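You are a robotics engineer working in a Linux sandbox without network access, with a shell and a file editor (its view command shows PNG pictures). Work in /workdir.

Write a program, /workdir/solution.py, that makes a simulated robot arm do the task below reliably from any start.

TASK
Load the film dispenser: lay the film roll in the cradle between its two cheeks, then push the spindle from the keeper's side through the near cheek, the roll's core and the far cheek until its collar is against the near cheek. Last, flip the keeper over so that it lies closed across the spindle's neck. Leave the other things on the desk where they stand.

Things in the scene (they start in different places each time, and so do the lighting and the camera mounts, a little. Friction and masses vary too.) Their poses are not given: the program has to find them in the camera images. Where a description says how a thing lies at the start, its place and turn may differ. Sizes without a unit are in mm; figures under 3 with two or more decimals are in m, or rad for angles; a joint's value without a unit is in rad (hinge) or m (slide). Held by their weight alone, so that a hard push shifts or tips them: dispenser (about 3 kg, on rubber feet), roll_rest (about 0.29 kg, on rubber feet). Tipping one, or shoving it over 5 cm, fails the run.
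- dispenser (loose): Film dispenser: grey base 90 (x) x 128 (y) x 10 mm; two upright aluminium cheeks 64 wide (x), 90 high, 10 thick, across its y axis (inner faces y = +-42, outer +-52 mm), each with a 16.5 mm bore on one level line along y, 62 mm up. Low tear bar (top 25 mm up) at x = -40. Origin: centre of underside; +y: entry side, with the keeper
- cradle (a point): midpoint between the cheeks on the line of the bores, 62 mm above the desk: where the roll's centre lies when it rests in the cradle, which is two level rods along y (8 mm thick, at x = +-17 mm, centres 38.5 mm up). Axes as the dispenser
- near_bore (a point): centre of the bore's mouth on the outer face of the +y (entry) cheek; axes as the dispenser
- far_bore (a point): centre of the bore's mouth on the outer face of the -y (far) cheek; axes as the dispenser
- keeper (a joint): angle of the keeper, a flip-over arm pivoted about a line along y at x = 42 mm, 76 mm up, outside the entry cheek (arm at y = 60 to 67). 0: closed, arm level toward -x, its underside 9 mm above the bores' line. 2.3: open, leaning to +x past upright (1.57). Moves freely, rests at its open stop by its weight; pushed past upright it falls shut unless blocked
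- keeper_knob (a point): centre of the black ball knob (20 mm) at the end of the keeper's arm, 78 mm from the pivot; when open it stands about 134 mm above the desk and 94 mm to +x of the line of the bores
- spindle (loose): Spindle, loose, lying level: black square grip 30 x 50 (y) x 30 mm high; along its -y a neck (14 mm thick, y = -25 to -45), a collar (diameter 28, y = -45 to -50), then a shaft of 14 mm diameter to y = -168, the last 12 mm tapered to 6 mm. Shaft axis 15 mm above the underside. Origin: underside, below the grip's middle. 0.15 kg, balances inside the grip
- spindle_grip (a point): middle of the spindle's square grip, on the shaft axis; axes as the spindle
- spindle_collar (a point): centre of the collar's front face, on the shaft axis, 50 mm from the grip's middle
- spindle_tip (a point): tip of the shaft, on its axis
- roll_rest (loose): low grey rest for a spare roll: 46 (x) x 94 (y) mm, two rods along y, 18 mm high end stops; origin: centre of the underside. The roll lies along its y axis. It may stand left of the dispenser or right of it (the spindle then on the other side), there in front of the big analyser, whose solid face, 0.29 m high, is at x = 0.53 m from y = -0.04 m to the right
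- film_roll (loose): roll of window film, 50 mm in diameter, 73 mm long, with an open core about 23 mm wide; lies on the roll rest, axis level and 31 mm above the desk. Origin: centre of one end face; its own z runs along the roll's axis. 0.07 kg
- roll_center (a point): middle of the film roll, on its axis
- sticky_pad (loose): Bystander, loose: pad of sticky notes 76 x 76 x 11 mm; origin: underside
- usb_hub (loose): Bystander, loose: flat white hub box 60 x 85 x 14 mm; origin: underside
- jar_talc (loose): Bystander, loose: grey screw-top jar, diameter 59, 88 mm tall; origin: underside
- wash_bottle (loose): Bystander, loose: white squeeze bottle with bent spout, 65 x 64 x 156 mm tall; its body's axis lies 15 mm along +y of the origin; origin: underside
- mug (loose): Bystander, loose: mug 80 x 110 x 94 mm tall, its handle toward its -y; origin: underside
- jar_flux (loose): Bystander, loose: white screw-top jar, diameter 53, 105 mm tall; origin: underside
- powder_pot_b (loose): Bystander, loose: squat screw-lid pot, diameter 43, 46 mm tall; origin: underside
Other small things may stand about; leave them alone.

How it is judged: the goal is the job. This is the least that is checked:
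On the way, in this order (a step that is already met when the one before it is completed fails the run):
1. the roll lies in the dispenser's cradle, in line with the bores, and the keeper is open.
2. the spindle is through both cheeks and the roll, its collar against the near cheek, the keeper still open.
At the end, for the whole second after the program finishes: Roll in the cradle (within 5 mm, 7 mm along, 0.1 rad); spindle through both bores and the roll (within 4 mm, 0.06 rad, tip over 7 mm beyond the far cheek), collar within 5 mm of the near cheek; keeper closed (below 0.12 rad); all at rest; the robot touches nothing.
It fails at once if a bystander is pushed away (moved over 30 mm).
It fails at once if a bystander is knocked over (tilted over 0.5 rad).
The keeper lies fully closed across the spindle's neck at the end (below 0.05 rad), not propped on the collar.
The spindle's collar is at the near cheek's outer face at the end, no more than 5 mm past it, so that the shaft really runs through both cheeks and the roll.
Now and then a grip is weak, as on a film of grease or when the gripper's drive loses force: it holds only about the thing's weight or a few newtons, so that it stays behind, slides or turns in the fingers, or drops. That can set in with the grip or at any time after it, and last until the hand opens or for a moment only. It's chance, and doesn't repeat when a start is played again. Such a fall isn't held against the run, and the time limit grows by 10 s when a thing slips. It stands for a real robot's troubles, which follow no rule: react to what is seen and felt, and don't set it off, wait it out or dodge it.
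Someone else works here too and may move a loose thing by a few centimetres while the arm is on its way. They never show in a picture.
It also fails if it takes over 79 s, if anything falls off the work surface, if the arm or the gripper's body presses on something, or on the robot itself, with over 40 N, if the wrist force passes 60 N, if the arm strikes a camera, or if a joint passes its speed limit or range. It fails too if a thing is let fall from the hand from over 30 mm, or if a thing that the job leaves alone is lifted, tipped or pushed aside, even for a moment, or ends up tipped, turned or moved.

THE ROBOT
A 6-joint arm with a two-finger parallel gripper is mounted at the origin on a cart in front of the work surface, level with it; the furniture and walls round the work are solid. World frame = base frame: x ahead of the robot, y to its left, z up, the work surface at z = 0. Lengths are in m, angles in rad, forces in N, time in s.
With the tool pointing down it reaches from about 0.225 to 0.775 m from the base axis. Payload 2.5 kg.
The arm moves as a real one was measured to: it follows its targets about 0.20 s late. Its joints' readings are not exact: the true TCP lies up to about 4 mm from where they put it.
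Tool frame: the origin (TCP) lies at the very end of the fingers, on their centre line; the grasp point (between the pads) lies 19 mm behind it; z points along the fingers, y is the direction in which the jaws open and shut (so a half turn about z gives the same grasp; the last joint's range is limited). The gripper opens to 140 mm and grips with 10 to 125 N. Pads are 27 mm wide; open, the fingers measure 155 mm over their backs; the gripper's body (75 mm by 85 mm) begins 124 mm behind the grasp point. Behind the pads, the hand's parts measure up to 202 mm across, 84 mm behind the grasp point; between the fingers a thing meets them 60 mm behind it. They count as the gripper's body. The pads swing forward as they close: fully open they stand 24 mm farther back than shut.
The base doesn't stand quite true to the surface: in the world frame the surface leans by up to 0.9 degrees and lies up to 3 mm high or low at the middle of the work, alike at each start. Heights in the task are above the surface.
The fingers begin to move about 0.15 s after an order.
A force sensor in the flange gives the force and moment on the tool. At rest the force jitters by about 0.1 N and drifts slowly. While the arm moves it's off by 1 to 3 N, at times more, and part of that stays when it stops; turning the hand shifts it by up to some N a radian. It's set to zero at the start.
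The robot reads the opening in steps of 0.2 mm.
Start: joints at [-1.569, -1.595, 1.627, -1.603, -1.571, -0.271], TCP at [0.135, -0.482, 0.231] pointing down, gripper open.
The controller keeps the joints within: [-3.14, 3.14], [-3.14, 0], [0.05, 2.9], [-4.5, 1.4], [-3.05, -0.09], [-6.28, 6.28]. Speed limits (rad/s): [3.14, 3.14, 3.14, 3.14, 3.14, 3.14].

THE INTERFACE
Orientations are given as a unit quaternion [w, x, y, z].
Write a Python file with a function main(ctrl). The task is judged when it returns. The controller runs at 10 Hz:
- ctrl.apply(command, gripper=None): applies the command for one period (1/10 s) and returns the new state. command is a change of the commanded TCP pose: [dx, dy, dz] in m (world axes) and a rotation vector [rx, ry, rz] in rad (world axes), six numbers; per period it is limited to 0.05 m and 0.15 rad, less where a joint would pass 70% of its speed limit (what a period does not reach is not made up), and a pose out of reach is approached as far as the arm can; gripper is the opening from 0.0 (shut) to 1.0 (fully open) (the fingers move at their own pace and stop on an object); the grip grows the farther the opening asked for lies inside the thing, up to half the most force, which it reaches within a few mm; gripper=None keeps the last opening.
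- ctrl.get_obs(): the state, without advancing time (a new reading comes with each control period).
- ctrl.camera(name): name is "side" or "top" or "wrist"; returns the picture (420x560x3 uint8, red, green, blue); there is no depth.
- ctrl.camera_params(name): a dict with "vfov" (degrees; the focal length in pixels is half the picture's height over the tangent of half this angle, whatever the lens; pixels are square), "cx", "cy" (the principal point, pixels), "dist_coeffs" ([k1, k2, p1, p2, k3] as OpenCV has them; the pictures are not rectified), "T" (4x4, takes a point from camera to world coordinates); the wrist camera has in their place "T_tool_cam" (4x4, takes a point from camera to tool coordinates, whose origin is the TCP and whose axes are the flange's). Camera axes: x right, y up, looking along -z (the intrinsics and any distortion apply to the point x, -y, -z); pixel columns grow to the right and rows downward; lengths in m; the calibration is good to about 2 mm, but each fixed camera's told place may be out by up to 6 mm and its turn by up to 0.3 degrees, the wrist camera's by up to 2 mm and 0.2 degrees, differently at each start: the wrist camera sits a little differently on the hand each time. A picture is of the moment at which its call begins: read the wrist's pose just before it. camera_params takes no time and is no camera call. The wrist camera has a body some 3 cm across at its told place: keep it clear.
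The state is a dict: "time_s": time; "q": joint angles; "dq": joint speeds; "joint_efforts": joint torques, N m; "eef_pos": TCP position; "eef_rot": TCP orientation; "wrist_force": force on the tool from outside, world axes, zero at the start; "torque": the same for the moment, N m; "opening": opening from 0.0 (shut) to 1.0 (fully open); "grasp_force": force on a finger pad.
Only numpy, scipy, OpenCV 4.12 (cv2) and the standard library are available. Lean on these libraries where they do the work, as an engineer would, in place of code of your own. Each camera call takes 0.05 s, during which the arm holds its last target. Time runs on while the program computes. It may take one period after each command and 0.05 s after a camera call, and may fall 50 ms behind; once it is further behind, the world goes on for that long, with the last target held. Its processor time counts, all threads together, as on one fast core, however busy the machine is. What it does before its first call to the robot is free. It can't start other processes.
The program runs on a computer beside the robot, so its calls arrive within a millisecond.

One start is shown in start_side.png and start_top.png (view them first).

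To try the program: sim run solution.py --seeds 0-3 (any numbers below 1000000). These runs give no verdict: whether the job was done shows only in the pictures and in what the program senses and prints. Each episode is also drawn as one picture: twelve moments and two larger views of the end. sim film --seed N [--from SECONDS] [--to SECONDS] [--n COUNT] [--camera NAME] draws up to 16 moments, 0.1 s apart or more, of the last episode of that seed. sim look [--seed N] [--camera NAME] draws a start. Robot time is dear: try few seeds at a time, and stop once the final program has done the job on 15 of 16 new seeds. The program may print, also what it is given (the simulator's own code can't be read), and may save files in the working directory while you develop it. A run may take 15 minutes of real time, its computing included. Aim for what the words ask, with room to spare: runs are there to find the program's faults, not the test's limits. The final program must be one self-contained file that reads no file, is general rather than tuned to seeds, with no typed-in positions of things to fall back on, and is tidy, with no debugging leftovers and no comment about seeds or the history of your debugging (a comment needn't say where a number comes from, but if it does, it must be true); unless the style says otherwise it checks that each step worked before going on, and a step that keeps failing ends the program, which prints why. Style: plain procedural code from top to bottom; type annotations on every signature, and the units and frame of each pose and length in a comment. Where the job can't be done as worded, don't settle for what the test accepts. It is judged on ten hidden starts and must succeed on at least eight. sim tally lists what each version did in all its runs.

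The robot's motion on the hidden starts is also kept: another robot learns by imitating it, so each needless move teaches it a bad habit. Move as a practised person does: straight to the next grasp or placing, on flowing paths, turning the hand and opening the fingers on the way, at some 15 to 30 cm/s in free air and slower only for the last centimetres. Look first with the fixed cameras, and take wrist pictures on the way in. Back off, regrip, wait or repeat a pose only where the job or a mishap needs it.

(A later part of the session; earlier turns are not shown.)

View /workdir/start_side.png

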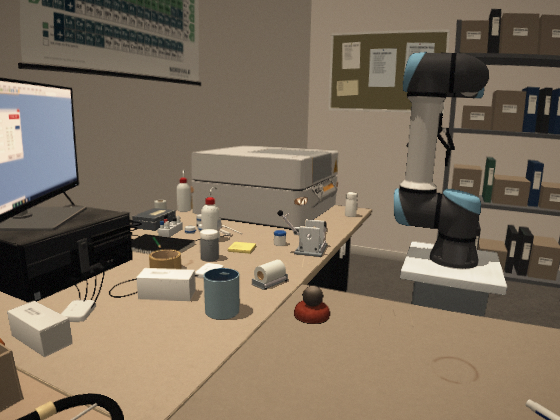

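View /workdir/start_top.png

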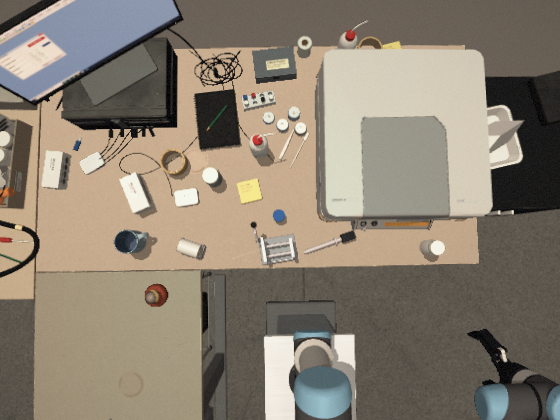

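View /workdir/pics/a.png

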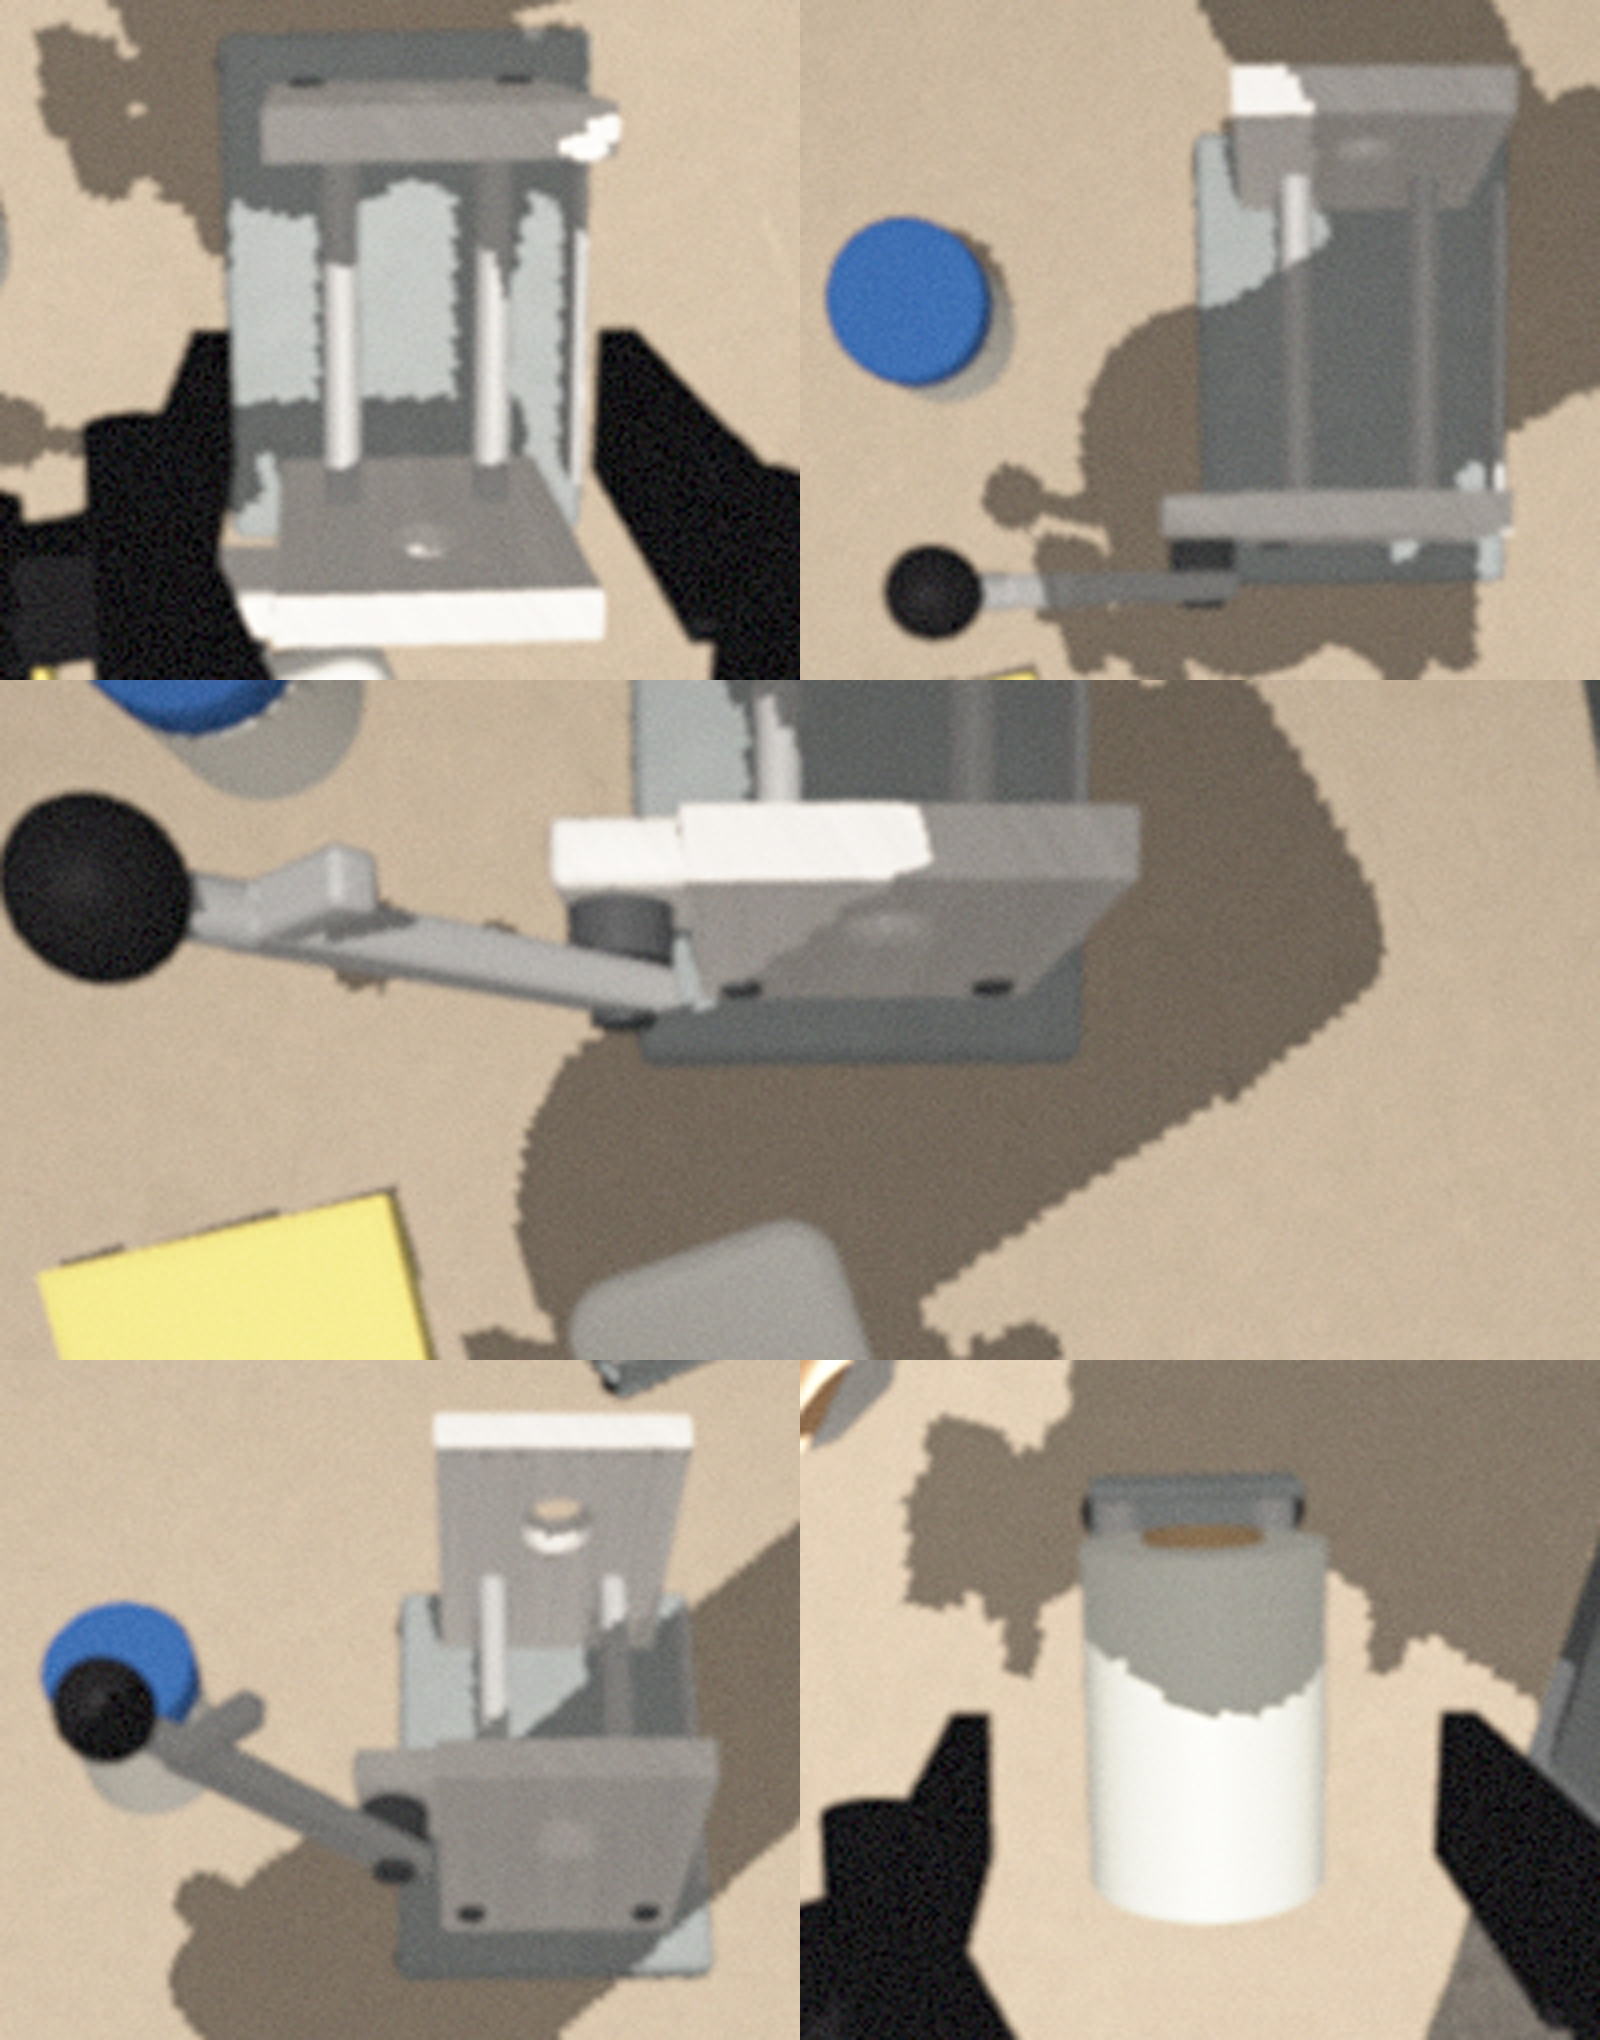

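```bash
cd /workdir; python3 -c "
import pickle,cv2,numpy as np
d=pickle.load(open('data/survey0.pkl','rb'))
def ch(im,s=.7):
    f=cv2.GaussianBlur(im.astype('f4'),(0,0),s)+6; c=np.log(f[...,0]/f[...,2]); c-=np.median(c)
    return np.clip(180+c*450,0,255).astype('u1')
rows=[]
for s in [11,20,23,25]:
    im=cv2.imread('looks/top_%d.png'%s)[150:285,110:450]
    rows.append(cv2.resize(np.hstack([im,cv2.cvtColor(ch(im[...,::-1],.5),8)]),None,fx=2.5,fy=2.5,interpolation=cv2.INTER_CUBIC))
cv2.imwrite('pics/a.png',np.vstack(rows))
P={t:im for t,n,o,im in d['pics'] if n=='wrist'}
S=[(t,im) for t,n,o,im in d['pics'] if n=='side']
cv2.imwrite('pics/b.png',np.vstack([np.hstack([cv2.cvtColor(ch(P[t]),8) for t in ['disp_b','sp_lo','roll_lo']]),np.hstack([cv2.resize(im[130:310,160:340,::-1],(420,420),interpolation=cv2.INTER_CUBIC) for t,im in S if t in('g55','g42','g21','g100')])]))
print(P['sp_lo'][380:400,250:300].mean((0,1)),P['sp_lo'][380:400,250:300].std((0,1)),P['sp_lo'][240:260,295:315].mean((0,1)),P['sp_lo'][100:130,100:130].std((0,1)))
"
```

View /workdir/pics/a.png

View /workdir/pics/b.png

```text
[8.72  8.379 9.309] [5.36615318 5.32572615 5.1183512 ] [37.6325 36.1675 36.3875] [2.77170425 3.02111009 3.0307435 ]
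```

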